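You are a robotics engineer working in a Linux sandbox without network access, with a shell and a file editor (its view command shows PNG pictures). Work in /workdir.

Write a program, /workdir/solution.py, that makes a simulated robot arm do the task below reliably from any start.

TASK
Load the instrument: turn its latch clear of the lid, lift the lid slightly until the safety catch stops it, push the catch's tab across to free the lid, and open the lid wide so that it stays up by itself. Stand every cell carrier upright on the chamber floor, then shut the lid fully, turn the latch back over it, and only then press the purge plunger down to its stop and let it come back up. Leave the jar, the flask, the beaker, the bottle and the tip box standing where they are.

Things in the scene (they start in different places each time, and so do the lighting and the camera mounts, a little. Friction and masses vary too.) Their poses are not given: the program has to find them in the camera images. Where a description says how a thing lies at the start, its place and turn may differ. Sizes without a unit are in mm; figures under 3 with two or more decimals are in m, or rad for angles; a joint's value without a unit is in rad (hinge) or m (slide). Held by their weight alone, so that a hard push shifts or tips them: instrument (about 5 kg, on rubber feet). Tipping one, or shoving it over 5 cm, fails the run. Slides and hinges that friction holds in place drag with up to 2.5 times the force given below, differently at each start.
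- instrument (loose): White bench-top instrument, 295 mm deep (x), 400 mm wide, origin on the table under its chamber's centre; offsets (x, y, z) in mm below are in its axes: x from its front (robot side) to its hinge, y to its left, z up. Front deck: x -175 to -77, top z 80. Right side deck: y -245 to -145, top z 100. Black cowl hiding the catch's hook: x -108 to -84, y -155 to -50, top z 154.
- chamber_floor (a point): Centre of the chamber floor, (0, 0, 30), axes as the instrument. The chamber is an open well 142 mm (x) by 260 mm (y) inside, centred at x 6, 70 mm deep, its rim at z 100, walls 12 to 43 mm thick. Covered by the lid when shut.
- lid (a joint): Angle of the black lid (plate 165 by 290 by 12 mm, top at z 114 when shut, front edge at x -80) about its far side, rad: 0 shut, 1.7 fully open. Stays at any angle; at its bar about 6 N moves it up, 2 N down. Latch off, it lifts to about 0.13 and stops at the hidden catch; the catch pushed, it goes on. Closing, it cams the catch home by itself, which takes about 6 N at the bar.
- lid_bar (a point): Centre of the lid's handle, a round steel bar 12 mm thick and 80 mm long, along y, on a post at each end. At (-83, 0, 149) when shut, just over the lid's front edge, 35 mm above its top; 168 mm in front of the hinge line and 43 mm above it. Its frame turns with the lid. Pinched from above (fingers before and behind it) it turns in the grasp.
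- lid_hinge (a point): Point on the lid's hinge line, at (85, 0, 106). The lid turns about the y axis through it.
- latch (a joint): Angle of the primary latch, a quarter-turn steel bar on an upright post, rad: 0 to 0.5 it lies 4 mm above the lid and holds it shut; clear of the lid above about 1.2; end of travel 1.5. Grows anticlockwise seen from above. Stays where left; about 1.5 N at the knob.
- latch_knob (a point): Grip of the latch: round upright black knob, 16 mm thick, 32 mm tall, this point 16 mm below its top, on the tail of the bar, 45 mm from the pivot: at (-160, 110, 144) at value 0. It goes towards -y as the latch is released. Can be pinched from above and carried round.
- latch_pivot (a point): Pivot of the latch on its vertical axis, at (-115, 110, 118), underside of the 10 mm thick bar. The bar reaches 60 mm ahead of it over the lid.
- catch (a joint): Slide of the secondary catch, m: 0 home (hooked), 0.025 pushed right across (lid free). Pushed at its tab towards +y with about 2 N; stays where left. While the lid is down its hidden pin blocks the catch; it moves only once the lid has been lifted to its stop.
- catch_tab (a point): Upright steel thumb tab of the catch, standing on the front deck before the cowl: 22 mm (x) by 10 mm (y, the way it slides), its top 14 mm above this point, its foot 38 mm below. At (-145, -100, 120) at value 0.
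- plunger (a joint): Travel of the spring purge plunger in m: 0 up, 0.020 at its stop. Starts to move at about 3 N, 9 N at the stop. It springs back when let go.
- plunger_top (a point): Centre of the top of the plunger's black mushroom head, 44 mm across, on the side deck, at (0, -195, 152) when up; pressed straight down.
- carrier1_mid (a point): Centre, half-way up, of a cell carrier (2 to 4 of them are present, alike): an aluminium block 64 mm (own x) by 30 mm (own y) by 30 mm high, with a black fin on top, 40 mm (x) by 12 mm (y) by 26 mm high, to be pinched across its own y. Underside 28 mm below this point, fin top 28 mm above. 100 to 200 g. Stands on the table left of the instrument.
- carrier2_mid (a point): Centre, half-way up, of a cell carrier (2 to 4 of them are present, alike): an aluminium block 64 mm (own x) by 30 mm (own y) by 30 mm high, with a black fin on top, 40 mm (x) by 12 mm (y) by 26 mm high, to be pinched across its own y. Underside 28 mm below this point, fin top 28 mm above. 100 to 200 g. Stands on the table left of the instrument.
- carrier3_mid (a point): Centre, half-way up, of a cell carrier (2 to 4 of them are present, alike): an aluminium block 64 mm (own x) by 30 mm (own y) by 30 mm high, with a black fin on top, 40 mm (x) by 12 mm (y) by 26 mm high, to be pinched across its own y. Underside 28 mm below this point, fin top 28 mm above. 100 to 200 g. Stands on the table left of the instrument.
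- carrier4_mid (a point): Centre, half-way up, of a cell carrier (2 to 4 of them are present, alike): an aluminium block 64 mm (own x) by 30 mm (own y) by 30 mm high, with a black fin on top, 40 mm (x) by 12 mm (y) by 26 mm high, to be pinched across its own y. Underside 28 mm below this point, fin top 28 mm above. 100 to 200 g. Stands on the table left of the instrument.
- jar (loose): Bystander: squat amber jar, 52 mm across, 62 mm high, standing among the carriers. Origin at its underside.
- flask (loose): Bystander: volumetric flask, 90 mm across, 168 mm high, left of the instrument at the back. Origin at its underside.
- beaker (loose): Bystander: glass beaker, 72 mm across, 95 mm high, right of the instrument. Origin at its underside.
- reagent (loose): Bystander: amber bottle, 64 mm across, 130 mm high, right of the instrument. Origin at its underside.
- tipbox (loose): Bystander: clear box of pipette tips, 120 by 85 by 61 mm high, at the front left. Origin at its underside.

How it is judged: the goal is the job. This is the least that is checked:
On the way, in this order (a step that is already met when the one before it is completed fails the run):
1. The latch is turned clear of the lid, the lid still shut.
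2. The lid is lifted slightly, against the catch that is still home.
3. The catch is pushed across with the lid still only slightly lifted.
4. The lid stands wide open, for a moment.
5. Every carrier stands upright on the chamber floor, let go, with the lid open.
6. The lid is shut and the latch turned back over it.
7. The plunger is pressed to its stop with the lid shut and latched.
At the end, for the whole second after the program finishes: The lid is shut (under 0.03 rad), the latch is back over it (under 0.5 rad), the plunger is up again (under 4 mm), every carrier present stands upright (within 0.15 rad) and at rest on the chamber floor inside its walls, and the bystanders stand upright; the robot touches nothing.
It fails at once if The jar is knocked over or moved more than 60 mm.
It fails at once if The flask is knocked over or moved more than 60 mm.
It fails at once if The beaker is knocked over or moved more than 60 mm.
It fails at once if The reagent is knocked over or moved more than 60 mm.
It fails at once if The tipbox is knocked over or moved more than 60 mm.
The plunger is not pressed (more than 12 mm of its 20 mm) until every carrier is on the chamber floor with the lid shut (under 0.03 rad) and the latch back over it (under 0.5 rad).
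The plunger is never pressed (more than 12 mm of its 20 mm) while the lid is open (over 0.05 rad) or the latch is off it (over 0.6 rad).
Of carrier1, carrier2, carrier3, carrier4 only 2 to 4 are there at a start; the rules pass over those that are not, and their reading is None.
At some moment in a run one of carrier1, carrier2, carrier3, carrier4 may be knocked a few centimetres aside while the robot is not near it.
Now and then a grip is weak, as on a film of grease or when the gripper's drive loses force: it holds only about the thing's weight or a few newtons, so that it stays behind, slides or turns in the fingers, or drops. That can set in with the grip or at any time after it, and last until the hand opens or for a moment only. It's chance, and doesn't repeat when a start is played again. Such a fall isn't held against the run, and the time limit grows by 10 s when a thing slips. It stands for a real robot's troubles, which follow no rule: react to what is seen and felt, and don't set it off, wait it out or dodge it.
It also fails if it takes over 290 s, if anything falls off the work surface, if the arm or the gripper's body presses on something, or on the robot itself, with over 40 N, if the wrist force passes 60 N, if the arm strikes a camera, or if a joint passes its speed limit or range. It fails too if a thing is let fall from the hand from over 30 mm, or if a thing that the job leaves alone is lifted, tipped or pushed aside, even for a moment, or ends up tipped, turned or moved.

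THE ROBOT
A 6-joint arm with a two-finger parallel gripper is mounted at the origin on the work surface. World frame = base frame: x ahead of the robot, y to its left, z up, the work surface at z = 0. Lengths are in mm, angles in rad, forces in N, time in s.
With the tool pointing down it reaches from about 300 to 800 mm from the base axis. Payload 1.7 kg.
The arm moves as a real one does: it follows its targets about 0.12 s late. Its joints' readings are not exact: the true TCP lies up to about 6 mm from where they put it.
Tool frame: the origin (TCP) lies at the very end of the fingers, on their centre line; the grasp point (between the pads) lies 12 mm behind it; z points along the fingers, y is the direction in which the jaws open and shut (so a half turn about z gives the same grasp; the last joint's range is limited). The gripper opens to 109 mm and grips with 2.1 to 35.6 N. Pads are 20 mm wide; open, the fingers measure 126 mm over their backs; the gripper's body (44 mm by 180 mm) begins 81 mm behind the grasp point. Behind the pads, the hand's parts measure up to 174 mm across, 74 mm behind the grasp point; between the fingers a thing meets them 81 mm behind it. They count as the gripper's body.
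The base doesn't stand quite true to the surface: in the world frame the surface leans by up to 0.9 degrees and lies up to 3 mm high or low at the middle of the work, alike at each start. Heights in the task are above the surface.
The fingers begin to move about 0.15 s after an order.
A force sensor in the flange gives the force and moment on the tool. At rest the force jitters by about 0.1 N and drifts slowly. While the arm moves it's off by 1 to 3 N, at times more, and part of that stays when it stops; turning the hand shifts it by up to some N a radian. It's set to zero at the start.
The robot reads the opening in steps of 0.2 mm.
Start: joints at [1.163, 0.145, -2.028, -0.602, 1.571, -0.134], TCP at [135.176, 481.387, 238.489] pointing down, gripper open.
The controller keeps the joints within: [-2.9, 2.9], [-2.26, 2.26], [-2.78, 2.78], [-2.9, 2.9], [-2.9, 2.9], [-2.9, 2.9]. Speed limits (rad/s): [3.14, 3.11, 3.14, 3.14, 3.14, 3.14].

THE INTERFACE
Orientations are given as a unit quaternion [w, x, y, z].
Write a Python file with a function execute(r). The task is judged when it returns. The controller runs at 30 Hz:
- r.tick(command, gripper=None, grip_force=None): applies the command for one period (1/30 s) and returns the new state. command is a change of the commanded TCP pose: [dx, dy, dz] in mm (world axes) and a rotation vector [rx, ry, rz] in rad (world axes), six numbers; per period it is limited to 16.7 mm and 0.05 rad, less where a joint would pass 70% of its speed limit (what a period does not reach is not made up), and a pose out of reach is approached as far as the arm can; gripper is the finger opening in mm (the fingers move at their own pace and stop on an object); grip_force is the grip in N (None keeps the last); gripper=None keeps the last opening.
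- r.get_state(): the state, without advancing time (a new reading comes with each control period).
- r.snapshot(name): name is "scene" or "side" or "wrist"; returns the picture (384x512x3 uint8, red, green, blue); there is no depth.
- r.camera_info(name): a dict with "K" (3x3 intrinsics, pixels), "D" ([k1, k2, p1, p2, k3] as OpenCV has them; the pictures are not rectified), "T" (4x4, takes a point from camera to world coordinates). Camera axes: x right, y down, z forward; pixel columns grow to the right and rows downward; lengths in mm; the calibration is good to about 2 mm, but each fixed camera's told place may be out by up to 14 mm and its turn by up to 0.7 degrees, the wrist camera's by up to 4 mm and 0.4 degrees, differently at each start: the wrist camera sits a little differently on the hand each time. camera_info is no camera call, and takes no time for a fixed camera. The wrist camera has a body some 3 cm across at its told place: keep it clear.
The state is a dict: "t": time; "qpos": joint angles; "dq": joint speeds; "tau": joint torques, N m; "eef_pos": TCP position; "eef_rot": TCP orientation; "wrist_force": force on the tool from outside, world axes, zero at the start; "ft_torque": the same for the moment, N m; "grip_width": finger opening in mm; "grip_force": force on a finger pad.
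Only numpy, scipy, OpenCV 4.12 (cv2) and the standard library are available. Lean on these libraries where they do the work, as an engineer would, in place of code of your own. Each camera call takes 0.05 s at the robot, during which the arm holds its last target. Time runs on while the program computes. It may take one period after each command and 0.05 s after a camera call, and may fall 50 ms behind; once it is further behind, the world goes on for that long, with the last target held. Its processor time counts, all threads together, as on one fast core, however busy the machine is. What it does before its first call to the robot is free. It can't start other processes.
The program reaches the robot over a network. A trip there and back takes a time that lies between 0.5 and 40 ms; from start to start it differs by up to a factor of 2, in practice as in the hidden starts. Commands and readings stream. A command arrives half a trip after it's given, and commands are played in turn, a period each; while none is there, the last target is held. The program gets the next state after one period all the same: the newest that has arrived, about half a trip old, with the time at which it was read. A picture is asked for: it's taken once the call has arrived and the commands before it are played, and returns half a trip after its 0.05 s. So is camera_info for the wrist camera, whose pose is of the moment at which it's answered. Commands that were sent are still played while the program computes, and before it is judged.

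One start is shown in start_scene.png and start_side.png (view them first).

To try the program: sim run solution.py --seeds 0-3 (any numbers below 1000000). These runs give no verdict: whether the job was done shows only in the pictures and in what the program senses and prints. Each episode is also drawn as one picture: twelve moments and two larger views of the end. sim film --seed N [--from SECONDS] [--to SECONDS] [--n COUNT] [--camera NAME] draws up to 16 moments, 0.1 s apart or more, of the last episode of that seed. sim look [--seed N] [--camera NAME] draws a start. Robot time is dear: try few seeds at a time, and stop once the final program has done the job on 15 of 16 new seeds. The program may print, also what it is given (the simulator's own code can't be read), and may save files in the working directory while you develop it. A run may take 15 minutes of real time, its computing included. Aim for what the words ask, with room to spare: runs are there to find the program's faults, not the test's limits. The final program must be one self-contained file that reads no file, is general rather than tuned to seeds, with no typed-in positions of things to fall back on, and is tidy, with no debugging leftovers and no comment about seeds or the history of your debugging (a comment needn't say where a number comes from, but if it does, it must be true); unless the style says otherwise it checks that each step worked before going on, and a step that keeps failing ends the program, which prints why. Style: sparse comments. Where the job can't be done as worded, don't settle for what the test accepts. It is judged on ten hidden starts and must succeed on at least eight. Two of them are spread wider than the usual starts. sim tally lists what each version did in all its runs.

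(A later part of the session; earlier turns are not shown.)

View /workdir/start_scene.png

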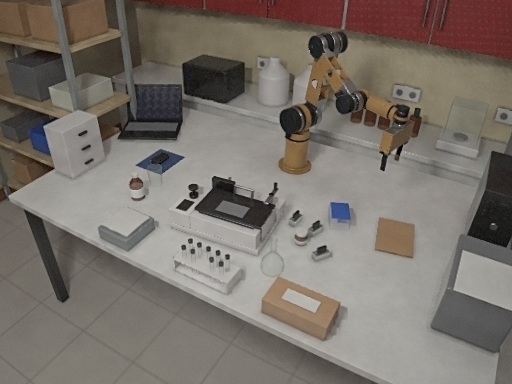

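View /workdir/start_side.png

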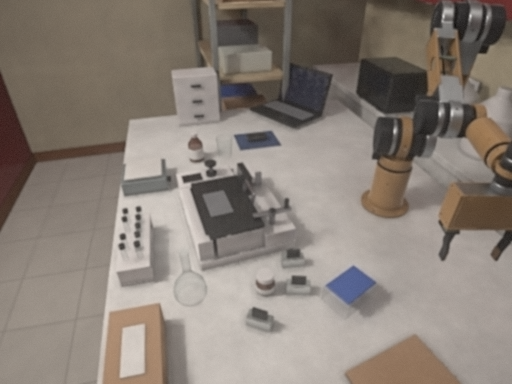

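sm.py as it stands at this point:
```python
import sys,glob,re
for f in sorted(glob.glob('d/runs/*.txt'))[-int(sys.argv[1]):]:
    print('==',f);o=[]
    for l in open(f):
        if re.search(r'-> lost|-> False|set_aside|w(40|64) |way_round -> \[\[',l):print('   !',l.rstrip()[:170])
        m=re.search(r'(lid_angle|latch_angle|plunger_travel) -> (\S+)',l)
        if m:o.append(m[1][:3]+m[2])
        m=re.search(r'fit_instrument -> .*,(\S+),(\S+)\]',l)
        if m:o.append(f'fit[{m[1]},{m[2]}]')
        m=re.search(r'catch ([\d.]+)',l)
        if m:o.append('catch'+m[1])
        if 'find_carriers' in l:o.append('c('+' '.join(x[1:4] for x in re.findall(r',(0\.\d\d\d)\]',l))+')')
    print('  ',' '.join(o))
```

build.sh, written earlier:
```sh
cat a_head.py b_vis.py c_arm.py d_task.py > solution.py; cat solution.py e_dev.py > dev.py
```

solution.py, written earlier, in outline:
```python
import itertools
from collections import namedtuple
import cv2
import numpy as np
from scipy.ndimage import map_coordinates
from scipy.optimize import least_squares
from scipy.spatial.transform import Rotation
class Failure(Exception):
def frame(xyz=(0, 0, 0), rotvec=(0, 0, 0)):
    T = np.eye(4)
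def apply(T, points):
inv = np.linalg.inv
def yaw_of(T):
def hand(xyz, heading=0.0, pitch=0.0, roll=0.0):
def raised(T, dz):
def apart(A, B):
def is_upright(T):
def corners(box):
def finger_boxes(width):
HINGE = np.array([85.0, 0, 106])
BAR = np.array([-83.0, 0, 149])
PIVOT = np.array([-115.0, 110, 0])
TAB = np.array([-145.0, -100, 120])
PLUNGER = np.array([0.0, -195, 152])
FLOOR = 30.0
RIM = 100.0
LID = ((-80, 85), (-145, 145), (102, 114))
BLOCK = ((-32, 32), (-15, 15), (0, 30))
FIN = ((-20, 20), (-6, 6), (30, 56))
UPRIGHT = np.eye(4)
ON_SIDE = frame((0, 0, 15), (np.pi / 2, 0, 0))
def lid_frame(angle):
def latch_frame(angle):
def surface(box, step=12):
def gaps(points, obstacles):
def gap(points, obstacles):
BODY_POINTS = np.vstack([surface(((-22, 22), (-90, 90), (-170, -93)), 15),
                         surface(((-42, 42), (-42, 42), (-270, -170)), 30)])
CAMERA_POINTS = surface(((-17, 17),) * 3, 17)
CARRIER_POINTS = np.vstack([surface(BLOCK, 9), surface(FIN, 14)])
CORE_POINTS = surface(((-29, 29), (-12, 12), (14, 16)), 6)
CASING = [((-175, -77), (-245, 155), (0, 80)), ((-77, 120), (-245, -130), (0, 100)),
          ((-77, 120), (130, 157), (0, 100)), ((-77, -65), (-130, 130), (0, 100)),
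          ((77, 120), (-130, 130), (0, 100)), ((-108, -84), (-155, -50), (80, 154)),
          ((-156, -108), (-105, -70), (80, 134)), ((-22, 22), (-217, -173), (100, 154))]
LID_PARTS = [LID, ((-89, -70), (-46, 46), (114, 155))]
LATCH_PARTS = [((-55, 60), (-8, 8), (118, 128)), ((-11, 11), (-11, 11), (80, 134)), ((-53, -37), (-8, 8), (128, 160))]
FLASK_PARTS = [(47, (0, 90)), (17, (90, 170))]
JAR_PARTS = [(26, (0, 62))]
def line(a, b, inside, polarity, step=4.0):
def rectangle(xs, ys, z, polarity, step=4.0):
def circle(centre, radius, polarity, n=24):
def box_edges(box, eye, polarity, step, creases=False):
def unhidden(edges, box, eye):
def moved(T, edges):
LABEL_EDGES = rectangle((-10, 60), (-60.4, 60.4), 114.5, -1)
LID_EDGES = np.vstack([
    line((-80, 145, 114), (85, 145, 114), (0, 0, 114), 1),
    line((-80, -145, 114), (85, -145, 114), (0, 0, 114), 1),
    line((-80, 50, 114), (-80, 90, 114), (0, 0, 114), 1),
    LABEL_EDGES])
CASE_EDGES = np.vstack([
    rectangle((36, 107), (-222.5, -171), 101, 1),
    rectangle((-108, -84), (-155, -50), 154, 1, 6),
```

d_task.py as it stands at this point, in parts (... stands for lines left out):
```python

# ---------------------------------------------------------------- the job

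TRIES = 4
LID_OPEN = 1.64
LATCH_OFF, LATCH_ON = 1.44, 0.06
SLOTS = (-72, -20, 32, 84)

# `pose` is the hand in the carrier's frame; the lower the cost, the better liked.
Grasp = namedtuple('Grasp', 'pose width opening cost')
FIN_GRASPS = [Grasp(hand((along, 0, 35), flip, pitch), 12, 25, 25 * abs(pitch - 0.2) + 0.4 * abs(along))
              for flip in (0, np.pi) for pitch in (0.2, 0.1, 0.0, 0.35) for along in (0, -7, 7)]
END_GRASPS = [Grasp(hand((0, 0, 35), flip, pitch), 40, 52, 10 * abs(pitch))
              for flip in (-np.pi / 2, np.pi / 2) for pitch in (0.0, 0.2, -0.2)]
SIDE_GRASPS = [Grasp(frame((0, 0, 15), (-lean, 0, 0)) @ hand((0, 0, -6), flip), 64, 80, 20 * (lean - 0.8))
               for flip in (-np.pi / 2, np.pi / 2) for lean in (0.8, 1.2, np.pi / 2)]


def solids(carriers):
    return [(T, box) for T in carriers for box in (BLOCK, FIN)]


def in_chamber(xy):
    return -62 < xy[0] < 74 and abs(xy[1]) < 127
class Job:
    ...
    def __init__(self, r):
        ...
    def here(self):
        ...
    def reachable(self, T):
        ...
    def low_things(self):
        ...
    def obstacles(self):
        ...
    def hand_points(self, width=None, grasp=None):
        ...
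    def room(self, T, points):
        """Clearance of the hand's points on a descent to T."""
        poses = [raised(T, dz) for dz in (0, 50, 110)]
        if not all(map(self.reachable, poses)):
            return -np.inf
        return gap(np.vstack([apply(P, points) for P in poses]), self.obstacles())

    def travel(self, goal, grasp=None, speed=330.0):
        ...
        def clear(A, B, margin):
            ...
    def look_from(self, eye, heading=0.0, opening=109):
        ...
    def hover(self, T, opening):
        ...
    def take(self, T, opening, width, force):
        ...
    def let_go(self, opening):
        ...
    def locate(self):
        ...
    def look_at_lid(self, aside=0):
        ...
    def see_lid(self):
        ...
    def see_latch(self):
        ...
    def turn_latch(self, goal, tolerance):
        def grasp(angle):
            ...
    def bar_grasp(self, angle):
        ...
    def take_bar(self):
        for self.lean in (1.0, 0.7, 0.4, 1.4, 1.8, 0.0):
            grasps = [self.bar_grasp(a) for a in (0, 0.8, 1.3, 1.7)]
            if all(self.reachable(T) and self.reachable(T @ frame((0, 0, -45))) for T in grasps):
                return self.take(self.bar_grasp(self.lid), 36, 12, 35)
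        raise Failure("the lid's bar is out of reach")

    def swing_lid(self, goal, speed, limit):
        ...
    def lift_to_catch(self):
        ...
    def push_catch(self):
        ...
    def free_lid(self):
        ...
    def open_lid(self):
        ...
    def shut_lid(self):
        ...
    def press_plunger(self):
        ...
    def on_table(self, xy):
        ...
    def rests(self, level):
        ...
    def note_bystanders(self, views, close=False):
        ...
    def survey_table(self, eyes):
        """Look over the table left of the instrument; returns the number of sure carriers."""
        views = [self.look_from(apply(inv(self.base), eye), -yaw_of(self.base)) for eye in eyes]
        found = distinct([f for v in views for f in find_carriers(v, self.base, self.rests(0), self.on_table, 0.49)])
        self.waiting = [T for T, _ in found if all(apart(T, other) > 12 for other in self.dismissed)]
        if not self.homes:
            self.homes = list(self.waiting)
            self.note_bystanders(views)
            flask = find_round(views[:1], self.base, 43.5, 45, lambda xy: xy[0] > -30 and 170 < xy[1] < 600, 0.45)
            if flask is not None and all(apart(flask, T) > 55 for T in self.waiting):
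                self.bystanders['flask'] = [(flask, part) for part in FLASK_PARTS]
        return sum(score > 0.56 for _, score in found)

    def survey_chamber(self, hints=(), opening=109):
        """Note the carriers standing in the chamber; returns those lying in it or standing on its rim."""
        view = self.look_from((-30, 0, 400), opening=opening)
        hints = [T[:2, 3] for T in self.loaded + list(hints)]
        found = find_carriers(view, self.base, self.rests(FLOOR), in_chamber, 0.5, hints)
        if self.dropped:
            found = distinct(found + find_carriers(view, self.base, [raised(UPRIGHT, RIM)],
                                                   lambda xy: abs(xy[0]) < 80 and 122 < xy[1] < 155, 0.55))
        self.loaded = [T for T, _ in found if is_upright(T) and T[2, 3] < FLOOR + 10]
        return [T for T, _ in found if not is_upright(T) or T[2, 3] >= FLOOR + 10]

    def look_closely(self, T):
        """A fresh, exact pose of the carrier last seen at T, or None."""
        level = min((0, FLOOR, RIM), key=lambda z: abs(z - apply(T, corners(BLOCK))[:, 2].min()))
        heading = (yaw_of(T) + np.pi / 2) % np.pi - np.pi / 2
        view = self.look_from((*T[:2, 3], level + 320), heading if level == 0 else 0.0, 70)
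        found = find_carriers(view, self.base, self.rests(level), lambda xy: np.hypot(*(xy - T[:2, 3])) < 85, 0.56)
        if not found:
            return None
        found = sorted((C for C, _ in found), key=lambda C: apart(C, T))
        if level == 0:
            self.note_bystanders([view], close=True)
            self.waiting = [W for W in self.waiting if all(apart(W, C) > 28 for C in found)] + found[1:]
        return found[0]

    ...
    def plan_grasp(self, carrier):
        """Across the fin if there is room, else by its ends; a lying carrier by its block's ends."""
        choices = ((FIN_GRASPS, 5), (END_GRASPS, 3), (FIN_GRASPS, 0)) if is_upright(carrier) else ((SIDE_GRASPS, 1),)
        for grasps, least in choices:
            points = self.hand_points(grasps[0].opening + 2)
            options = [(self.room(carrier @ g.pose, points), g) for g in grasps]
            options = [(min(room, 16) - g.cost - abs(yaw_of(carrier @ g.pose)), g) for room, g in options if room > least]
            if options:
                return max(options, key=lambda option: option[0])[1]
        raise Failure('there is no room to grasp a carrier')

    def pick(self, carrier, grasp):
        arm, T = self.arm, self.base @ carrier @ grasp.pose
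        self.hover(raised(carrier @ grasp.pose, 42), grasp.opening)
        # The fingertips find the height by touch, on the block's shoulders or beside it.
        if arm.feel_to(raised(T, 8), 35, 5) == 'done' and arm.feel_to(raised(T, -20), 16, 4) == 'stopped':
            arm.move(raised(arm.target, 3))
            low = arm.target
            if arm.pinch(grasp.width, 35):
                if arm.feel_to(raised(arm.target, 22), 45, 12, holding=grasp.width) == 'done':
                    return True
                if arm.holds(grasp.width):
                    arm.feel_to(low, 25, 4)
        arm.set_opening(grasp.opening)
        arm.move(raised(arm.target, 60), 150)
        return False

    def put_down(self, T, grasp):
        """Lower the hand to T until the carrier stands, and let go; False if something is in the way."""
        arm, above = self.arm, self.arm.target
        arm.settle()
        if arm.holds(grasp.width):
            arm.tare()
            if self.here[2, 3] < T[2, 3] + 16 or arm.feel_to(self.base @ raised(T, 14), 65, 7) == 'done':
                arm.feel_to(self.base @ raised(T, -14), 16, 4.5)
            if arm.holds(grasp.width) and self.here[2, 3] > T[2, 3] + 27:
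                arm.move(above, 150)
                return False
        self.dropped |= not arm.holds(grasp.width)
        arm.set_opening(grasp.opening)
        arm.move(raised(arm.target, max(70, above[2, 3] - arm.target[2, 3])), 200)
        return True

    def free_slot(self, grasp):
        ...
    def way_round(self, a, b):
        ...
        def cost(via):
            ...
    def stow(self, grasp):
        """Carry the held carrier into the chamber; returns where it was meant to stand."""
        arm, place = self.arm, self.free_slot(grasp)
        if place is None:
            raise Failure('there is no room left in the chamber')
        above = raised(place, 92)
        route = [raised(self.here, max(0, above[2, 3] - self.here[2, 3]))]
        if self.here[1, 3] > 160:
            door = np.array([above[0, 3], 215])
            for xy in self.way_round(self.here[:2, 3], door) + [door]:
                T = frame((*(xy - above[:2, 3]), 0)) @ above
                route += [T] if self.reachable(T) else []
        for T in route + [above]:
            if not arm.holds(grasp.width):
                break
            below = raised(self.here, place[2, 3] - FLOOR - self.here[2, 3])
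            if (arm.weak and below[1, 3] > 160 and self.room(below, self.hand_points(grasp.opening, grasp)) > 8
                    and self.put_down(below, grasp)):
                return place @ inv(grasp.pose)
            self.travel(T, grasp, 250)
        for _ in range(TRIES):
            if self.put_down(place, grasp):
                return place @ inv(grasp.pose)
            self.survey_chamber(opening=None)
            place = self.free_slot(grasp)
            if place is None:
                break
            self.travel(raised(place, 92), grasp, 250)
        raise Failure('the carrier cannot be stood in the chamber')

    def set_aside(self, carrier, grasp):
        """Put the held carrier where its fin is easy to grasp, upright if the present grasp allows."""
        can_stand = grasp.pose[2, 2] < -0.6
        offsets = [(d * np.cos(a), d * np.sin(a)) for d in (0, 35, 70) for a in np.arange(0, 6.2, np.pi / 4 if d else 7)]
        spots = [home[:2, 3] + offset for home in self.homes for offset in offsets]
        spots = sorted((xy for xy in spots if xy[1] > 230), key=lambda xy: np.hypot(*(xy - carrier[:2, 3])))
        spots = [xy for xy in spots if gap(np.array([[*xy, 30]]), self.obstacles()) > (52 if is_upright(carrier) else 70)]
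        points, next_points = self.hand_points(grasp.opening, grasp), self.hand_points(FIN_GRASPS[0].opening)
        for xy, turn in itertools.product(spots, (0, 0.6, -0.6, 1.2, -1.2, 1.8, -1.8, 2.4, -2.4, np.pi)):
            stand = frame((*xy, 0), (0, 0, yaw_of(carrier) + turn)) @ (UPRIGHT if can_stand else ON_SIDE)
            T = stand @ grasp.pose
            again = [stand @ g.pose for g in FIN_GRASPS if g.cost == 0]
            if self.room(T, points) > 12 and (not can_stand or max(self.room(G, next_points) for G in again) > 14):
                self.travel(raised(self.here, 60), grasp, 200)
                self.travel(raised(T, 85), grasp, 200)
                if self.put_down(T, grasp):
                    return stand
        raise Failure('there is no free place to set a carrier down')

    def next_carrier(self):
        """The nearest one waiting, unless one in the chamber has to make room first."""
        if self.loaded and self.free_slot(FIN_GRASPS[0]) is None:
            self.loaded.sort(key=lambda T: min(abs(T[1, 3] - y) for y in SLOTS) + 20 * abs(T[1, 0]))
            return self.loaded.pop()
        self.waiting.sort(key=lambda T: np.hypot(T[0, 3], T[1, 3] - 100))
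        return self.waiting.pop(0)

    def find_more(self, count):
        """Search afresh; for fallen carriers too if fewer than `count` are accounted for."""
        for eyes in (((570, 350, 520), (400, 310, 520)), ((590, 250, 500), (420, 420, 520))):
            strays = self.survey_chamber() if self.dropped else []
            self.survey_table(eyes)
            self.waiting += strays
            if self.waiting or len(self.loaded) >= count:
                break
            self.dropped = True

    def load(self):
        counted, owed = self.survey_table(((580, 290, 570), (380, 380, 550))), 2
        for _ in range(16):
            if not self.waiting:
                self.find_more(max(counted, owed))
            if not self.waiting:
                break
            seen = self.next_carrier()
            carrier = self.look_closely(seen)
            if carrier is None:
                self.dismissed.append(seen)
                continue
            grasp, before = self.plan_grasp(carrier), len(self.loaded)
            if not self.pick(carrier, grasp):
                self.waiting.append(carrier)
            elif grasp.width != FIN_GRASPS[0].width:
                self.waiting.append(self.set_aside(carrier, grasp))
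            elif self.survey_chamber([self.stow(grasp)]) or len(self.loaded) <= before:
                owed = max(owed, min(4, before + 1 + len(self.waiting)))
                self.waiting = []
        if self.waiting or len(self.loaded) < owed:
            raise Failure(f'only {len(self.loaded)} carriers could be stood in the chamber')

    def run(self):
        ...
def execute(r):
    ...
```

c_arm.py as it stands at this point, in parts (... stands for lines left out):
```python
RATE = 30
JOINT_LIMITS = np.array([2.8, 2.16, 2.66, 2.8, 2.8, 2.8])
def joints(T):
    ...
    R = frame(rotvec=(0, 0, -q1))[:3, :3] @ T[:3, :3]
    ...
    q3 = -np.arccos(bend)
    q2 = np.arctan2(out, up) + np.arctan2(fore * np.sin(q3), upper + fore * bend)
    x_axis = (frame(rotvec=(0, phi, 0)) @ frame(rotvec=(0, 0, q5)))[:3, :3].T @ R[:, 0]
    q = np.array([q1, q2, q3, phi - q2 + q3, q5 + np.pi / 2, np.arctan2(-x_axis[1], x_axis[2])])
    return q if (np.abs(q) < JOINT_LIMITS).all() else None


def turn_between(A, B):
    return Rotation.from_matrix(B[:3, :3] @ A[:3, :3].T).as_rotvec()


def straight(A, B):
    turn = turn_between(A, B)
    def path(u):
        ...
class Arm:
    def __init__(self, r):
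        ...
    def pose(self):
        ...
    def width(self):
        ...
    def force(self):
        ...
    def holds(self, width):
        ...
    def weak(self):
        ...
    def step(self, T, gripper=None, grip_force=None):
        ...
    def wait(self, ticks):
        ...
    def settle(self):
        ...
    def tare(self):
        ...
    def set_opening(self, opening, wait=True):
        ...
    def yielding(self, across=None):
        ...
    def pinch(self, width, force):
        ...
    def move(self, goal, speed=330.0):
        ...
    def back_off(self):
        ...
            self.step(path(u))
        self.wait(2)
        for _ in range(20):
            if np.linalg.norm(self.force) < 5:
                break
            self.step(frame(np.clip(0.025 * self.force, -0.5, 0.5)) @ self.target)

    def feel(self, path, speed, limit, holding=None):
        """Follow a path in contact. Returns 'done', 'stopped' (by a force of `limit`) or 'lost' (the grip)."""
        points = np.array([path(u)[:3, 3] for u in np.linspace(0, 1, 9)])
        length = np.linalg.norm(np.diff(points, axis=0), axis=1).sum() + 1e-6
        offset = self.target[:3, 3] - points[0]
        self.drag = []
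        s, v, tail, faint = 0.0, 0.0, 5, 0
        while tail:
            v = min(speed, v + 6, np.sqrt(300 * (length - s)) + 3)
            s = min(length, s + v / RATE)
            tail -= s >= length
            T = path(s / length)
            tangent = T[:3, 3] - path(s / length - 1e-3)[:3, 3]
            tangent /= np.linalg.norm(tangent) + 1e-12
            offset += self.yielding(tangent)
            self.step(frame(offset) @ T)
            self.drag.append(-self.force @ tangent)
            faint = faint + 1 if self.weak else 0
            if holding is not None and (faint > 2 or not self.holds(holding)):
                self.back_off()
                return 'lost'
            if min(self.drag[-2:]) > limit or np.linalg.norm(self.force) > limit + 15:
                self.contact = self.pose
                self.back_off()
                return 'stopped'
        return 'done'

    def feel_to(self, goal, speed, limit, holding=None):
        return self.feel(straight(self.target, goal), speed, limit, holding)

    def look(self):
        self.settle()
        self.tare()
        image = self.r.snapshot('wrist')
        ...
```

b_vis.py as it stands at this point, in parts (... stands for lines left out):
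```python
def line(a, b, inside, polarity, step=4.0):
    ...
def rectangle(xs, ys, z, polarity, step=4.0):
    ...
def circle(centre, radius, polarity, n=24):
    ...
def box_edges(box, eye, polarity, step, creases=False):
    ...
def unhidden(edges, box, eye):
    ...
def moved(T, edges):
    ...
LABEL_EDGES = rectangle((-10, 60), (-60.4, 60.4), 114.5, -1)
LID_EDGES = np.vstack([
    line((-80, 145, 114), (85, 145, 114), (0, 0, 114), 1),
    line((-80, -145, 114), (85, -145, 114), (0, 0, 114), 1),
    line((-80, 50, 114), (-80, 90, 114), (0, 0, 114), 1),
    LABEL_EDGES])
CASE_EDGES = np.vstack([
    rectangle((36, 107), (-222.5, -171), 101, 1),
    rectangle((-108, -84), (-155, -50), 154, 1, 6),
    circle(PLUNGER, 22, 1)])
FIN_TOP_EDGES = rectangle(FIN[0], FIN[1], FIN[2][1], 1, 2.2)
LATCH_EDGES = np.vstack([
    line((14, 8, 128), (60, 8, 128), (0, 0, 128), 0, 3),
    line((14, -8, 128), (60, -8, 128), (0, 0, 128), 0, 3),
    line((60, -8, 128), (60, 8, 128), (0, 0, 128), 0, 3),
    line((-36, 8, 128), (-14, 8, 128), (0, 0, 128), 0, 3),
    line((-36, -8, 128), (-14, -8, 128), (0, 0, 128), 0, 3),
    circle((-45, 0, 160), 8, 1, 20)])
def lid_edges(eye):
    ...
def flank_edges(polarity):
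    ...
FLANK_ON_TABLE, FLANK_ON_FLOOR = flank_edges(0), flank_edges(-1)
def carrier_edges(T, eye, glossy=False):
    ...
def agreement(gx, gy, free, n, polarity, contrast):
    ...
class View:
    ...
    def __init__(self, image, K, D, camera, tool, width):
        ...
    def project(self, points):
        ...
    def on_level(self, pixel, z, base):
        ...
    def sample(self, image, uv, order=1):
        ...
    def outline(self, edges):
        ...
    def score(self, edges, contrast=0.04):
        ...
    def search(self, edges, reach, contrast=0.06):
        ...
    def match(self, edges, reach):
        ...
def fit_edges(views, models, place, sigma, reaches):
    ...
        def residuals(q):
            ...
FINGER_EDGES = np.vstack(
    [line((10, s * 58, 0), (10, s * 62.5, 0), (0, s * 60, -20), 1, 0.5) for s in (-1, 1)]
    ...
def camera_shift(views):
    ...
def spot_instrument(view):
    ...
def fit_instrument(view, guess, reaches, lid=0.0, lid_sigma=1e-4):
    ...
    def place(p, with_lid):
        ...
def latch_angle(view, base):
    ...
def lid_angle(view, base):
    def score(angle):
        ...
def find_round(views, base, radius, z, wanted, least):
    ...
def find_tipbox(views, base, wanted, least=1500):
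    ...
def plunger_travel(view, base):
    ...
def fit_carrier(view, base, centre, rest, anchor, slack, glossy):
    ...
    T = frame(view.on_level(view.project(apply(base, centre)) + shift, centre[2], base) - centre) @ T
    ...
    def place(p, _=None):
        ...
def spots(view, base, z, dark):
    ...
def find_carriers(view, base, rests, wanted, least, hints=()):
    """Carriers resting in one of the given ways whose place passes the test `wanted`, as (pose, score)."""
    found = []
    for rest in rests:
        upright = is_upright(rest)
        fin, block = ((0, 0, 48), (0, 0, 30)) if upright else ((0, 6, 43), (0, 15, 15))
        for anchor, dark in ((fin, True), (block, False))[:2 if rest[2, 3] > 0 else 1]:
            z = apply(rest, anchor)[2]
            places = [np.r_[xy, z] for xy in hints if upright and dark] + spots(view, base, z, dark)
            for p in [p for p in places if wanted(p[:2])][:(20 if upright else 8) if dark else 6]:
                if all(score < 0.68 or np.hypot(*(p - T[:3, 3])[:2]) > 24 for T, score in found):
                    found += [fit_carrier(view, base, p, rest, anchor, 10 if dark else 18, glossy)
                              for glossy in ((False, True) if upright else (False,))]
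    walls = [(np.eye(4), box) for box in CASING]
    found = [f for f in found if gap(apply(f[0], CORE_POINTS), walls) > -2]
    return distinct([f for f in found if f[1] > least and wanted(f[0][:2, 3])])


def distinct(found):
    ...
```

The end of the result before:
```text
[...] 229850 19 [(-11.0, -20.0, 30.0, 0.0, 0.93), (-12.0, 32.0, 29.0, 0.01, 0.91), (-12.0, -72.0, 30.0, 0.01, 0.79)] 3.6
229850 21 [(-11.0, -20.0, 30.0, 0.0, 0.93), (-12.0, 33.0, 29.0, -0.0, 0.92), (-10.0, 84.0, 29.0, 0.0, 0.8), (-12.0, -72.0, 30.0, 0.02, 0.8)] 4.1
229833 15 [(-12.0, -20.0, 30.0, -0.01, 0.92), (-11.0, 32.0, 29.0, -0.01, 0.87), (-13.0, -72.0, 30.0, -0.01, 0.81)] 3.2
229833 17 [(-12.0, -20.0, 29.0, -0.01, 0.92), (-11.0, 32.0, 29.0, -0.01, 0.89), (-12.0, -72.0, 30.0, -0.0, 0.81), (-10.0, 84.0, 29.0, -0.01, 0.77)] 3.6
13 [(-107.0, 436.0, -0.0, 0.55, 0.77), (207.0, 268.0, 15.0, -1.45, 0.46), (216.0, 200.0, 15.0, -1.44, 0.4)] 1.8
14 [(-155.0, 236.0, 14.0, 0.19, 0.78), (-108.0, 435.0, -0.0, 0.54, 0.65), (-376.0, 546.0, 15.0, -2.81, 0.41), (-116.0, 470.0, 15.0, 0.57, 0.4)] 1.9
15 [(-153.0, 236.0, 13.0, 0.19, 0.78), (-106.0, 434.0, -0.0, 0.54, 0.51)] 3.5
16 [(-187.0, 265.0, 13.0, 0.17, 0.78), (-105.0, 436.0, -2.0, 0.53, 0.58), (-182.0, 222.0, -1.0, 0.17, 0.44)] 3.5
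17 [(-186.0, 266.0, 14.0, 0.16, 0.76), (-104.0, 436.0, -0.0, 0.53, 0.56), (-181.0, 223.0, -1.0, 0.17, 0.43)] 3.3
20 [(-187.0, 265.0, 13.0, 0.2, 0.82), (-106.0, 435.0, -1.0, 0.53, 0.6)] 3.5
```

```bash
cd /workdir; python3 - <<'E'
s=open('d_task.py').read()
a=s.index("SIDE_GRASPS =");b=s.index("def solids")
s=s[:a]+'''

def lying_grasps(along, lean, depth, headings, width):
    return [Grasp(frame((0, 0, along), (-lean, 0, 0)) @ hand((0, 0, -depth), heading), width, width + 12, 0)
            for heading in headings]


# Leaning half-way, the hand can turn a lying carrier upright; the others only serve to move it.
RIGHTING_GRASPS = lying_grasps(15, 0.8, -2, (-np.pi / 2, np.pi / 2), 64)
UPRIGHT_CHOICES = ((FIN_GRASPS, 5), (END_GRASPS, 3), (FIN_GRASPS, 0))
LYING_CHOICES = ((RIGHTING_GRASPS, 6),) + tuple(
    (lying_grasps(along, lean, 3, headings, width), least) for least in (6, 1) for lean in (np.pi / 2, 1.3)
    for along, headings, width in ((15, (-np.pi / 2, np.pi / 2), 64), (50, (-np.pi / 2, np.pi / 2), 40), (28, (0, np.pi), 56))
    if lean > 1.5 or width != 56)


'''+s[b:]
s=s.replace("SLOTS = (-72, -20, 32, 84)","SLOTS = (-72, -20, 32, 84)\nCARRY_SPEED = 130")
s=s.replace('''        """Across the fin if there is room, else by its ends; a lying carrier by its block's ends."""
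        choices = ((FIN_GRASPS, 5), (END_GRASPS, 3), (FIN_GRASPS, 0)) if is_upright(carrier) else ((SIDE_GRASPS, 1),)
        for grasps, least in choices:
''','''        """The first kind of grasp for which there is room."""
        for grasps, least in UPRIGHT_CHOICES if is_upright(carrier) else LYING_CHOICES:
''')
a=s.index("        # The fingertips find the height");b=s.index("        arm.set_opening(grasp.opening)\n        arm.move(raised(arm.target, 60)")
s=s[:a]+'''        ready = arm.feel_to(raised(T, 8), 35, 5) == 'done'
        if ready and is_upright(carrier):
            # The fingertips find the height by touch, on the block's shoulders.
            ready = arm.feel_to(raised(T, -14), 16, 4) == 'stopped'
            arm.move(raised(arm.target, 3))
        elif ready:
            ready = arm.feel_to(T, 8, 4) == 'done'
        if ready and arm.pinch(grasp.width, 35):
            low = arm.target
            if arm.feel_to(raised(low, 22), 45, 12, holding=grasp.width) == 'done':
                return True
            if arm.holds(grasp.width):
                arm.feel_to(low, 25, 4)
'''+s[b:]
s=s.replace("65, 7) == 'done':\n                arm.feel_to(self.base @ raised(T, -14), 16, 4.5)","65, 7, grasp.width, False) == 'done':\n                arm.feel_to(self.base @ raised(T, -14), 16, 4.5, grasp.width, False)")
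s=s.replace("grasp, 250)\n        for _","grasp, 250 if T is route[0] else CARRY_SPEED)\n        for _").replace("self.travel(raised(place, 92), grasp, 250)","self.travel(raised(place, 92), grasp, CARRY_SPEED)")
a=s.index("    def set_aside");b=s.index("    def next_carrier")
s=s[:a]+'''    def set_aside(self, carrier, grasp):
        """Put the held carrier on the table where the next grasp is easy, upright if this grasp allows."""
        can_stand = grasp.pose[2, 2] < -0.6
        following = [g for g in FIN_GRASPS if g.cost == 0] if can_stand else RIGHTING_GRASPS
        points, next_points = self.hand_points(grasp.opening, grasp), self.hand_points(following[0].opening)
        offsets = [(0, 0)] + [(d * np.cos(a), d * np.sin(a)) for d in (35, 70) for a in np.arange(8) * np.pi / 4]
        places = [home[:2, 3] + offset for home in self.homes for offset in offsets]
        places = [xy for xy in places if xy[1] > 230 and gap(np.array([[*xy, 30]]), self.obstacles()) > 52]
        places.sort(key=lambda xy: np.hypot(*(xy - carrier[:2, 3])))
        for xy, turn in itertools.product(places, (0, 0.6, -0.6, 1.2, -1.2, 1.8, -1.8, 2.4, -2.4, np.pi)):
            stand = frame((*xy, 0), (0, 0, yaw_of(carrier) + turn)) @ (UPRIGHT if can_stand else ON_SIDE)
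            T = stand @ grasp.pose
            if any(self.room(stand @ g.pose, next_points) > 14 for g in following) and self.room(T, points) > 12:
                self.travel(raised(self.here, 80), grasp, 200)
                self.travel(raised(T, 90), grasp, CARRY_SPEED)
                if self.put_down(T, grasp):
                    return stand
        raise Failure('there is no free place to set a carrier down')

'''+s[b:]
s=s.replace("""        return gap(np.vstack([apply(P, points) for P in poses]), self.obstacles())
""","""        obstacles = self.obstacles()
        return min(gap(np.vstack([apply(P, points) for P in poses]), obstacles),
                   gap(apply(inv(self.base), wrist_link(self.base @ T)), obstacles) - 50)
""").replace("Clearance of the hand's points on a descent to T.","Clearance of the hand's points on a descent to T, and of the wrist there.")
s=s.replace("""            if not self.waiting:
                break
            seen""","""            if not self.waiting:
                break
            seen""")
s=s.replace("""            elif self.survey_chamber([self.stow(grasp)]) or len(self.loaded) <= before:
                owed = max(owed, min(4, before + 1 + len(self.waiting)))
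                self.waiting = []
""","""            else:
                strays = self.survey_chamber([self.stow(grasp)])
                if strays or len(self.loaded) <= before:
                    owed = max(owed, min(4, before + 1 + len(self.waiting)))
                    self.waiting = strays + self.waiting if strays else []
""")
s=s.replace("""            strays = self.survey_chamber() if self.dropped else []
            self.survey_table(eyes)
            self.waiting += strays
            if self.waiting or len(self.loaded) >= count:
                break
            self.dropped = True
""","""            self.survey_table(eyes)
            if not self.waiting and len(self.loaded) < count:
                self.dropped = True
                self.waiting = self.survey_chamber()
            if self.waiting or len(self.loaded) >= count:
                break
""")
s=s.replace("self.rests(level), lambda xy: np.hypot(*(xy - T[:2, 3])) < 85, 0.56)","self.rests(level), near, 0.56, [T[:2, 3]])")
s=s.replace("""        level = min((0, FLOOR, RIM)""","""        def near(xy):
            return np.hypot(*(xy - T[:2, 3])) < 85 and (level != FLOOR or in_chamber(xy))

        level = min((0, FLOOR, RIM)""")
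s=s.replace("in_chamber, 0.5, hints)","in_chamber, 0.55, hints)")
open('d_task.py','w').write(s)
c=open('c_arm.py').read()
c=c.replace("def turn_between","""def wrist_link(T):
    q = joints(T)
    phi = q[1] - q[2] + q[3]
    along = (np.sin(phi) * np.cos(q[0]), np.sin(phi) * np.sin(q[0]), np.cos(phi))
    return apply(T, (0, 0, -224)) - np.outer(np.linspace(0, 204, 8), along)


def turn_between""")
c=c.replace("def feel(self, path, speed, limit, holding=None):","def feel(self, path, speed, limit, holding=None, firmly=True):").replace("faint + 1 if self.weak else 0","faint + 1 if firmly and self.weak else 0")
c=c.replace("limit, holding=None):\n        return self.feel(straight(self.target, goal), speed, limit, holding)","limit, holding=None, firmly=True):\n        return self.feel(straight(self.target, goal), speed, limit, holding, firmly)")
open('c_arm.py','w').write(c)
E
cat >> build.sh <<'E'
mkd(){ (cat dev.py; echo "DROPS=$1"; cat f_drop.py) > $2; }
E
. ./build.sh; python3 -c "import solution"; mkd "[300,140]" drop1.py; mkd "[110,165]" drop2.py
sim run drop1.py --seeds 4 & sim run drop2.py --seeds 5; wait; python3 sm.py 2
```

```text
seed 4: ran (95.62 s, 8.05 s of it while the program computed)
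  peaks (forces smoothed over 0.04 s; joint_speed as a share of its limit): {'wrist_N': 17.64, 'joint_speed': 0.44}
  printed:
    Stopped: there is no room to grasp a carrier
    d/runs/234374_86877 t 93.3
seed 4 drawn, picture: /workdir/pics/film_23_4.png
1 run
seed 5: ran (284.18 s, 22.8 s of it while the program computed)
  peaks (forces smoothed over 0.04 s; joint_speed as a share of its limit): {'wrist_N': 29.51, 'joint_speed': 0.47}
  printed:
    Done.
    d/runs/234660_23209 t 282.8
seed 5 drawn, picture: /workdir/pics/film_24_5.png
1 run
== d/runs/234374_86877.txt
   ! 62.4 FORCED DROP -> lost at y=300
   ! 86.2 FORCED DROP -> lost at y=138
   fit[-0.000,0.911] fit[-0.000,0.932] fit[-0.010,0.935] lat[0.080,0.800] lat[1.420,0.688] lid[0.120,0.889] fit[0.117,0.926] catch24.2 lid[1.650,0.768] c(.76 .69) c(.70 .58) c(.83) c() c() c(.77 .62 .49) c(.70 .65) c(.83) c(.75) c() c(.85)
== d/runs/234660_23209.txt
   !   61.1-  61.1 way_round -> [[-228.97  238.48]]
   ! 66.9 FORCED DROP -> lost at y=110
   !   74.3-  74.3 plan_grasp -> G w64 cost0.0 [ 0. -3. 15.]
   !   82.1-  93.2 set_aside -> T[-223.8  286.2   15. ]y-0.01
   !   95.6-  95.6 plan_grasp -> G w64 cost0.0 [ 0.    1.43 16.39]
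   !  102.0- 102.2 feel -> lost drag med 0.1 max 0.2 F[-0.36 -0.13 -0.12] w64.0 at [-222.   272.4   16. ]
   !   95.6- 103.4 pick -> False
   !  106.1- 106.1 plan_grasp -> G w64 cost0.0 [ 0.    1.43 16.39]
   !  113.2- 122.1 set_aside -> T[-223.8  286.2    0. ]y-3.13
   !  130.6- 130.6 way_round -> [[-217.14  252.09]]
   ! 135.3 FORCED DROP -> lost at y=163
   !  149.9- 149.9 plan_grasp -> G w40 cost0.0 [ 0.   -2.89 49.2 ]
   !  158.0- 165.4 set_aside -> T[-213.6  261.4   15. ]y2.14
   !  167.9- 167.9 plan_grasp -> G w64 cost0.0 [ 0.    1.43 16.39]
   !  175.1- 183.1 set_aside -> T[-223.8  236.7    0. ]y0.31
   !  190.5- 190.8 feel -> lost drag med -0.1 max 0.2 F[ 0.56  0.27 -0.87] w11.9 at [-222.2  236.5   35.6]
   !  185.7- 192.0 pick -> False
   !  220.3- 220.3 way_round -> [[ 13.14 283.02]]
   fit[-0.000,0.898] fit[-0.000,0.929] fit[-0.007,0.932] lat[0.220,0.697] lat[1.480,0.729] lid[0.120,0.883] fit[0.119,0.929] catch23.4 lid[1.620,0.743] c(.76 .61) c(.68 .66) c(.75) c(.82) c() c(.83) c(.75) c(.83) c(.73) c() c() c(.73 .68) c(.67 .61) c(.79) c(.78) c(.80) c(.80) c(.87) c() c(.82) c(.92 .85) c() c(.56) c() c() c(.50) c() lid[0.000,0.920] fit[-0.007,0.937] lat[1.480,0.789] lat[0.080,0.749] plu-2
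```

```bash
cd /workdir; tail -12 d/runs/234374_86877.txt | cut -c1-170; grep -n "stow\|find_carriers" d/runs/234660_23209.txt | tail -14| cut -c1-150; python3 -c "
exec(open('vw.py').read())
L,V=load('234374');L2,V2=load('234660');print([round(v['t']) for v in V2]);show([V[-2],V[-1]]+[V2[i] for i in (11,13,15,19,20,21,-14,-13,-12,-11)],range(12),4,1)"
```

View /workdir/d/m.png

```text
  77.8-  79.0 feel -> done drag med -0.1 max 0.5 F[ 0.59 -0.06 -0.06] w25.0 at [-223.5  281.5   42. ]
  79.0-  80.2 feel -> stopped drag med 0.2 max 7.1 F[-0.94 -0.19  2.78] w25.0 at [-221.6  282.2   31. ]
  80.4-  80.9 pinch -> True F[ 0.28 -1.1   2.85]
  80.9-  81.7 feel -> done drag med 1.4 max 2.4 F[ 0.61 -0.11 -0.73] w11.8 at [-222.2  282.4   58.3]
  76.2-  81.7 pick -> True 
  81.7-  81.7 way_round -> [] 
86.2 FORCED DROP -> lost at y=138
  88.5-  89.7 put_down -> True 
  81.7-  89.7 stow -> T[-12. -72.  30.]y0.00 
  90.9-  90.9 find_carriers -> [[T[-24.4 119.2  44.1]y0.34,0.759]] v15
  90.9-  90.9 find_carriers -> [] v15
  93.3-  93.3 find_carriers -> [[T[-23.7 118.3  44.2]y0.33,0.853]] v16
121: 185.7- 185.7 find_carriers -> [[T[-222.4  235.3   -0.1]y0.31,0.805]] v21
130: 193.4- 193.4 find_carriers -> [[T[-221.7  236.    -0.1]y0.30,0.800]] v22
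142: 199.1- 209.8 stow -> T[-12. -72.  30.]y0.00 
143: 210.9- 210.9 find_carriers -> [[T[-10.9 -72.6  29.3]y0.00,0.874]] v23
144: 210.9- 210.9 find_carriers -> [] v23
145: 215.2- 215.2 find_carriers -> [[T[-62.4 450.4  -0.7]y2.75,0.823]] v24
157: 220.3- 231.2 stow -> T[-12. -20.  30.]y3.14 
158: 232.4- 232.4 find_carriers -> [[T[ -9.4 -20.2  29.2]y-0.01,0.921],[T[-10.9 -72.5  29.4]y0.01,0.858]] v25
159: 232.4- 232.4 find_carriers -> [] v25
160: 238.0- 238.0 find_carriers -> [[T[-215.4  625.9   15. ]y-1.36,0.567]] v27
161: 238.0- 238.0 find_carriers -> [] v27
162: 243.3- 243.3 find_carriers -> [] v28
163: 247.9- 247.9 find_carriers -> [[T[-216.   624.6   14.9]y-1.47,0.505]] v30
164: 247.9- 247.9 find_carriers -> [] v30
[1, 3, 6, 7, 9, 17, 28, 49, 51, 52, 55, 71, 74, 96, 106, 125, 140, 144, 145, 150, 168, 186, 193, 211, 215, 232, 237, 238, 243, 246, 248, 265, 266, 274, 283]
```

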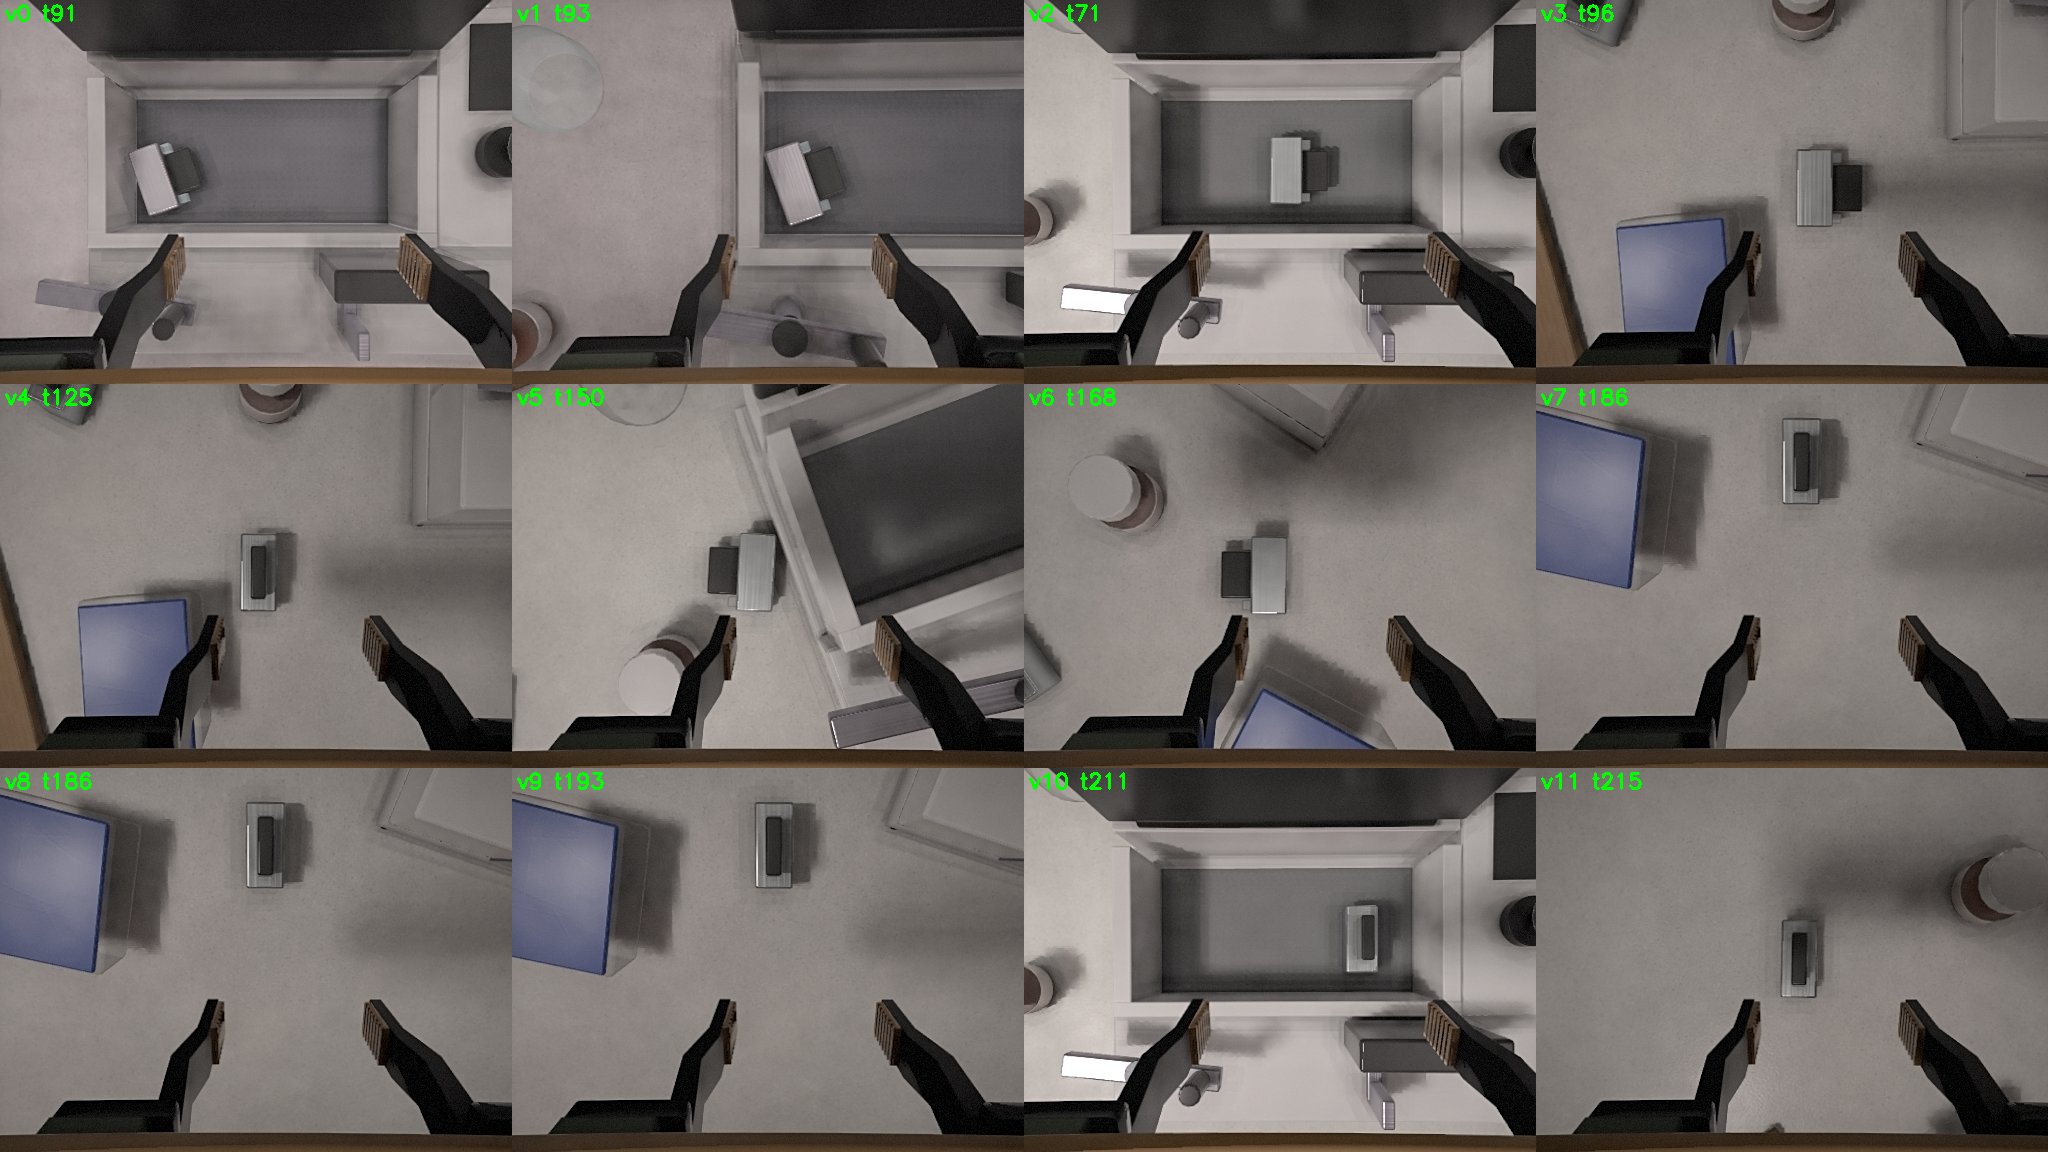

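```bash
cd /workdir; cat > t10.py <<'E'
exec(open('vw.py').read())
L,V=load('234374');w=V[-1];v=View(*w['args'])
class A: width=opening=30;mount=inv(v.tool)@v.camera
Arm=lambda r:A()
j=Job(None);j.base=w['base'];j.lid=1.65;j.latch=1.44
C=frame((-23.7,118.3,30),(0,0,.33))@ON_SIDE
for gs,least in LYING_CHOICES[:7]:
    for g in gs:
        T=C@g.pose;G=gaps(apply(T,j.hand_points(g.opening+2)),j.obstacles());print(g.width,j.reachable(T),round(j.room(T,j.hand_points(g.opening+2)),1),G.argmin(),G.min().round(1))
rng=np.random.default_rng(0);ok=n=0
while n<60:
    C=frame((rng.uniform(-30,0),rng.uniform(-60,120),30),(0,0,rng.normal(0,.3)))@ON_SIDE
    if gap(apply(C,CARRIER_POINTS),j.obstacles())<0:continue
    n+=1
    try:j.plan_grasp(C);ok+=1
    except Failure:print('no',C[:2,3],round(yaw_of(C),2))
print(ok,n)
E
python3 t10.py
```

```bash
cd /workdir; cat > t11.py <<'E'
# kinematic dry run of the planner over a wide spread of starts
exec(open('vw.py').read())
L,V=load('234374');v=View(*V[-1]['args'])
class A:
    width=opening=30;mount=inv(v.tool)@v.camera;weak=False;drag=[8]*10
    def __init__(s):s.target=hand((520,-60,420),0,.3)
    pose=property(lambda s:s.target);contact=pose
    def set_opening(s,o,wait=True):s.width=s.opening=o
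    def settle(s):pass
    tare=look=settle
    def holds(s,w):return True
    def pinch(s,w,f):s.width=w;s.opening=0;return True
    def move(s,g,speed=0):
        if any(joints(straight(s.target,g)(u)) is None for u in np.linspace(0,1,9)[1:]):raise Failure('reach')
        s.target=g
    def feel(s,p,*a,**k):
        if any(joints(p(u)) is None for u in np.linspace(0,1,9)):raise Failure('feel reach')
        s.target=p(1);return 'done'
    def feel_to(s,g,sp,lim,*a,**k):
        s.feel(straight(s.target,g));return 'stopped' if lim==4 else 'done'
Arm=lambda r:A()
import collections;rng=np.random.default_rng(int(sys.argv[1]));bad=0
for k in range(25):
    j=Job(None);x,y,yaw=rng.uniform(535,665),rng.uniform(-200,50),rng.uniform(-.35,.35);j.base=frame((x,y,0),(0,0,yaw));st=''
    try:
        st='look';j.look_at_lid();j.look_from((-140,105,420))
        st='latch';g=lambda a:latch_frame(a)@hand((-45,0,140));j.latch=.1;j.take(g(.1),38,16,20);j.arm.feel(lambda u:j.base@g(.1+1.34*u));j.latch=1.44;j.let_go(34);j.look_from((-140,105,420))
        st='bar';j.take_bar();j.swing_lid(.13,1,1);j.let_go(34);j.look_at_lid()
        st='catch';j.push_catch()
        st='open';j.take_bar();j.swing_lid(1.64,1,1);j.let_go(34);j.look_at_lid()
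        st='survey'
        for e in ((580,290,570),(380,380,550),(570,350,520),(400,310,520),(590,250,500),(420,420,520)):j.look_from(apply(inv(j.base),e),-yaw)
        while len(j.waiting)<4:
            C=inv(j.base)@frame((rng.uniform(280,690),rng.uniform(160,540),0),(0,0,rng.uniform(-1.57,1.57)))
            if C[1,3]>205 and all(apart(C,o)>75 for o in j.waiting) and np.hypot(*(j.base@C)[:2,3])<790:j.waiting.append(C)
        j.homes=list(j.waiting)
        while j.waiting:
            C=j.next_carrier();st=f'carrier {C[:2,3]} w{(j.base@C)[:2,3]} {yaw_of(C):.2f}'
            j.look_from((*C[:2,3],320),(yaw_of(C)+np.pi/2)%np.pi-np.pi/2,70);g=j.plan_grasp(C);j.pick(C,g)
            if g.width!=12:j.waiting.append(j.set_aside(C,g));continue
            st+=' stow';j.loaded.append(j.stow(g));j.look_from((-30,0,400))
        st='shut';j.take_bar();j.swing_lid(-.07,1,1);j.lid=0;j.let_go(34);j.look_at_lid()
        st='plunger';j.hover(hand(PLUNGER+(0,0,16)),0);j.arm.feel_to(j.base@hand(PLUNGER-(0,0,30)),1,1)
    except Failure as e:bad+=1;print(round(x),round(y),round(yaw,2),st,e)
print('bad',bad)
E
for i in 1 2 3; do python3 t11.py $i & done; wait
```

```text
64 True -5.9 8 -5.9
64 True -5.9 8 -5.9
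64 True -5.4 3 -5.4
64 True -5.4 3 -5.4
40 True -1.5 8 -1.5
40 True -1.5 8 -1.5
56 True -10.8 2 -10.8
56 False -inf 2 -10.8
64 True -4.3 3 -4.3
64 True -4.3 3 -4.3
40 True -6.0 8 -5.6
40 True -6.0 8 -5.6
64 True -5.4 3 -5.4
64 True -5.4 3 -5.4
no [-1.948 86.854] 0.01
no [ -4.278 -53.955] -0.37
no [-11.538   9.062] -0.22
no [-0.575 63.398] 0.07
no [-8.355 34.564] 0.11
no [-15.425 100.108] 0.24
no [ -6.11  -18.484] -0.2
no [-12.59   -6.235] -0.08
no [-16.789 111.826] 0.55
no [ -0.147 110.81 ] 0.28
no [-7.268 29.536] 0.06
no [ -8.666 107.771] 0.17
no [ -8.13  106.936] 0.51
no [ -2.069 -52.708] 0.19
no [-11.569 -54.894] -0.17
no [-1.018 41.202] 0.02
no [-11.205 112.634] 0.42
no [ -5.106 -58.208] -0.24
no [ -4.057 -49.296] -0.03
no [-17.107  27.993] 0.15
no [-6.729 -4.406] -0.07
no [-4.106 98.635] 0.03
no [-19.671 119.085] 0.28
37 60
```

```text
602 -52 0.25 carrier [-215.139  289.512] w[321.288 174.67 ] 0.38 there is no room to grasp a carrier
bad 1
542 -105 -0.32 shut reach
bad 1
543 -40 0.25 shut reach
bad 1
```

```bash
cd /workdir; python3 - <<'E'
s=open('d_task.py').read()
a=s.index("def lying_grasps");b=s.index("def solids")
s=s[:a]+'''def lying_grasps(along, width, heading, lean=np.pi / 2, depth=2, rolls=(0, 0.1, -0.1, 0.2, -0.2)):
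    return [Grasp(frame((0, 0, along), (-lean, 0, 0)) @ hand((0, 0, -depth), heading + flip, 0, roll),
                  width, width + 12, 40 * abs(roll)) for flip in (-np.pi, 0) for roll in rolls]


# Leaning half-way, the hand can turn a lying carrier upright; the other grasps only serve to move it.
RIGHTING_GRASPS = lying_grasps(15, 64, np.pi / 2, 0.8, -2, (0,))
MOVING_GRASPS = (lying_grasps(15, 64, np.pi / 2), lying_grasps(50, 40, np.pi / 2), lying_grasps(28, 56, 0))

# Kinds of grasp in order of preference, each with the least room it needs.
UPRIGHT_CHOICES = [(FIN_GRASPS, 5), (END_GRASPS, 3), (FIN_GRASPS, 0)]
LYING_CHOICES = [(RIGHTING_GRASPS, 6)] + [(grasps, least) for least in (6, 1) for grasps in MOVING_GRASPS]


'''+s[b:]
s=s.replace("for a in (0, 0.8, 1.3, 1.7)]","for a in (-0.08, 0.8, 1.3, 1.7)]")
s=s.replace("self.on_table, 0.49)","self.on_table, 0.49)")
open('d_task.py','w').write(s)
v=open('b_vis.py').read()
v=v.replace("if f[1] > least and wanted","if f[1] > least + 0.08 * (not is_upright(f[0])) and wanted")
open('b_vis.py','w').write(v)
E
sed -i 's/2.16, 2.66/2.16, 2.7/' c_arm.py; . ./build.sh; python3 t10.py | tail -8; for i in 1 2 3; do python3 t11.py $i & done; wait; mkd "[138]" drop1.py; sim run drop1.py --seeds 4; python3 sm.py 1
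```

```text
no [ -4.278 -53.955] -0.37
no [ -6.11  -18.484] -0.2
no [-12.59   -6.235] -0.08
no [-11.569 -54.894] -0.17
no [ -5.106 -58.208] -0.24
no [ -4.057 -49.296] -0.03
no [-6.729 -4.406] -0.07
53 60
bad 0
602 -52 0.25 carrier [-215.139  289.512] w[321.288 174.67 ] 0.38 stow there is no room left in the chamber
bad 1
bad 0
seed 4: ran (75.56 s, 4.99 s of it while the program computed)
  peaks (forces smoothed over 0.04 s; joint_speed as a share of its limit): {'wrist_N': 17.64, 'joint_speed': 0.44}
  printed:
    Stopped: there is no room to grasp a carrier
    d/runs/234962_86877 t 73.1
seed 4 drawn, picture: /workdir/pics/film_25_4.png
1 run
== d/runs/234962_86877.txt
   ! 66.0 FORCED DROP -> lost at y=138
   fit[-0.000,0.911] fit[-0.000,0.932] fit[-0.010,0.935] lat[0.080,0.800] lat[1.420,0.688] lid[0.120,0.889] fit[0.117,0.926] catch24.1 lid[1.650,0.750] c(.75 .69) c(.70 .59) c(.85) c(.80) c() c(.80)
```

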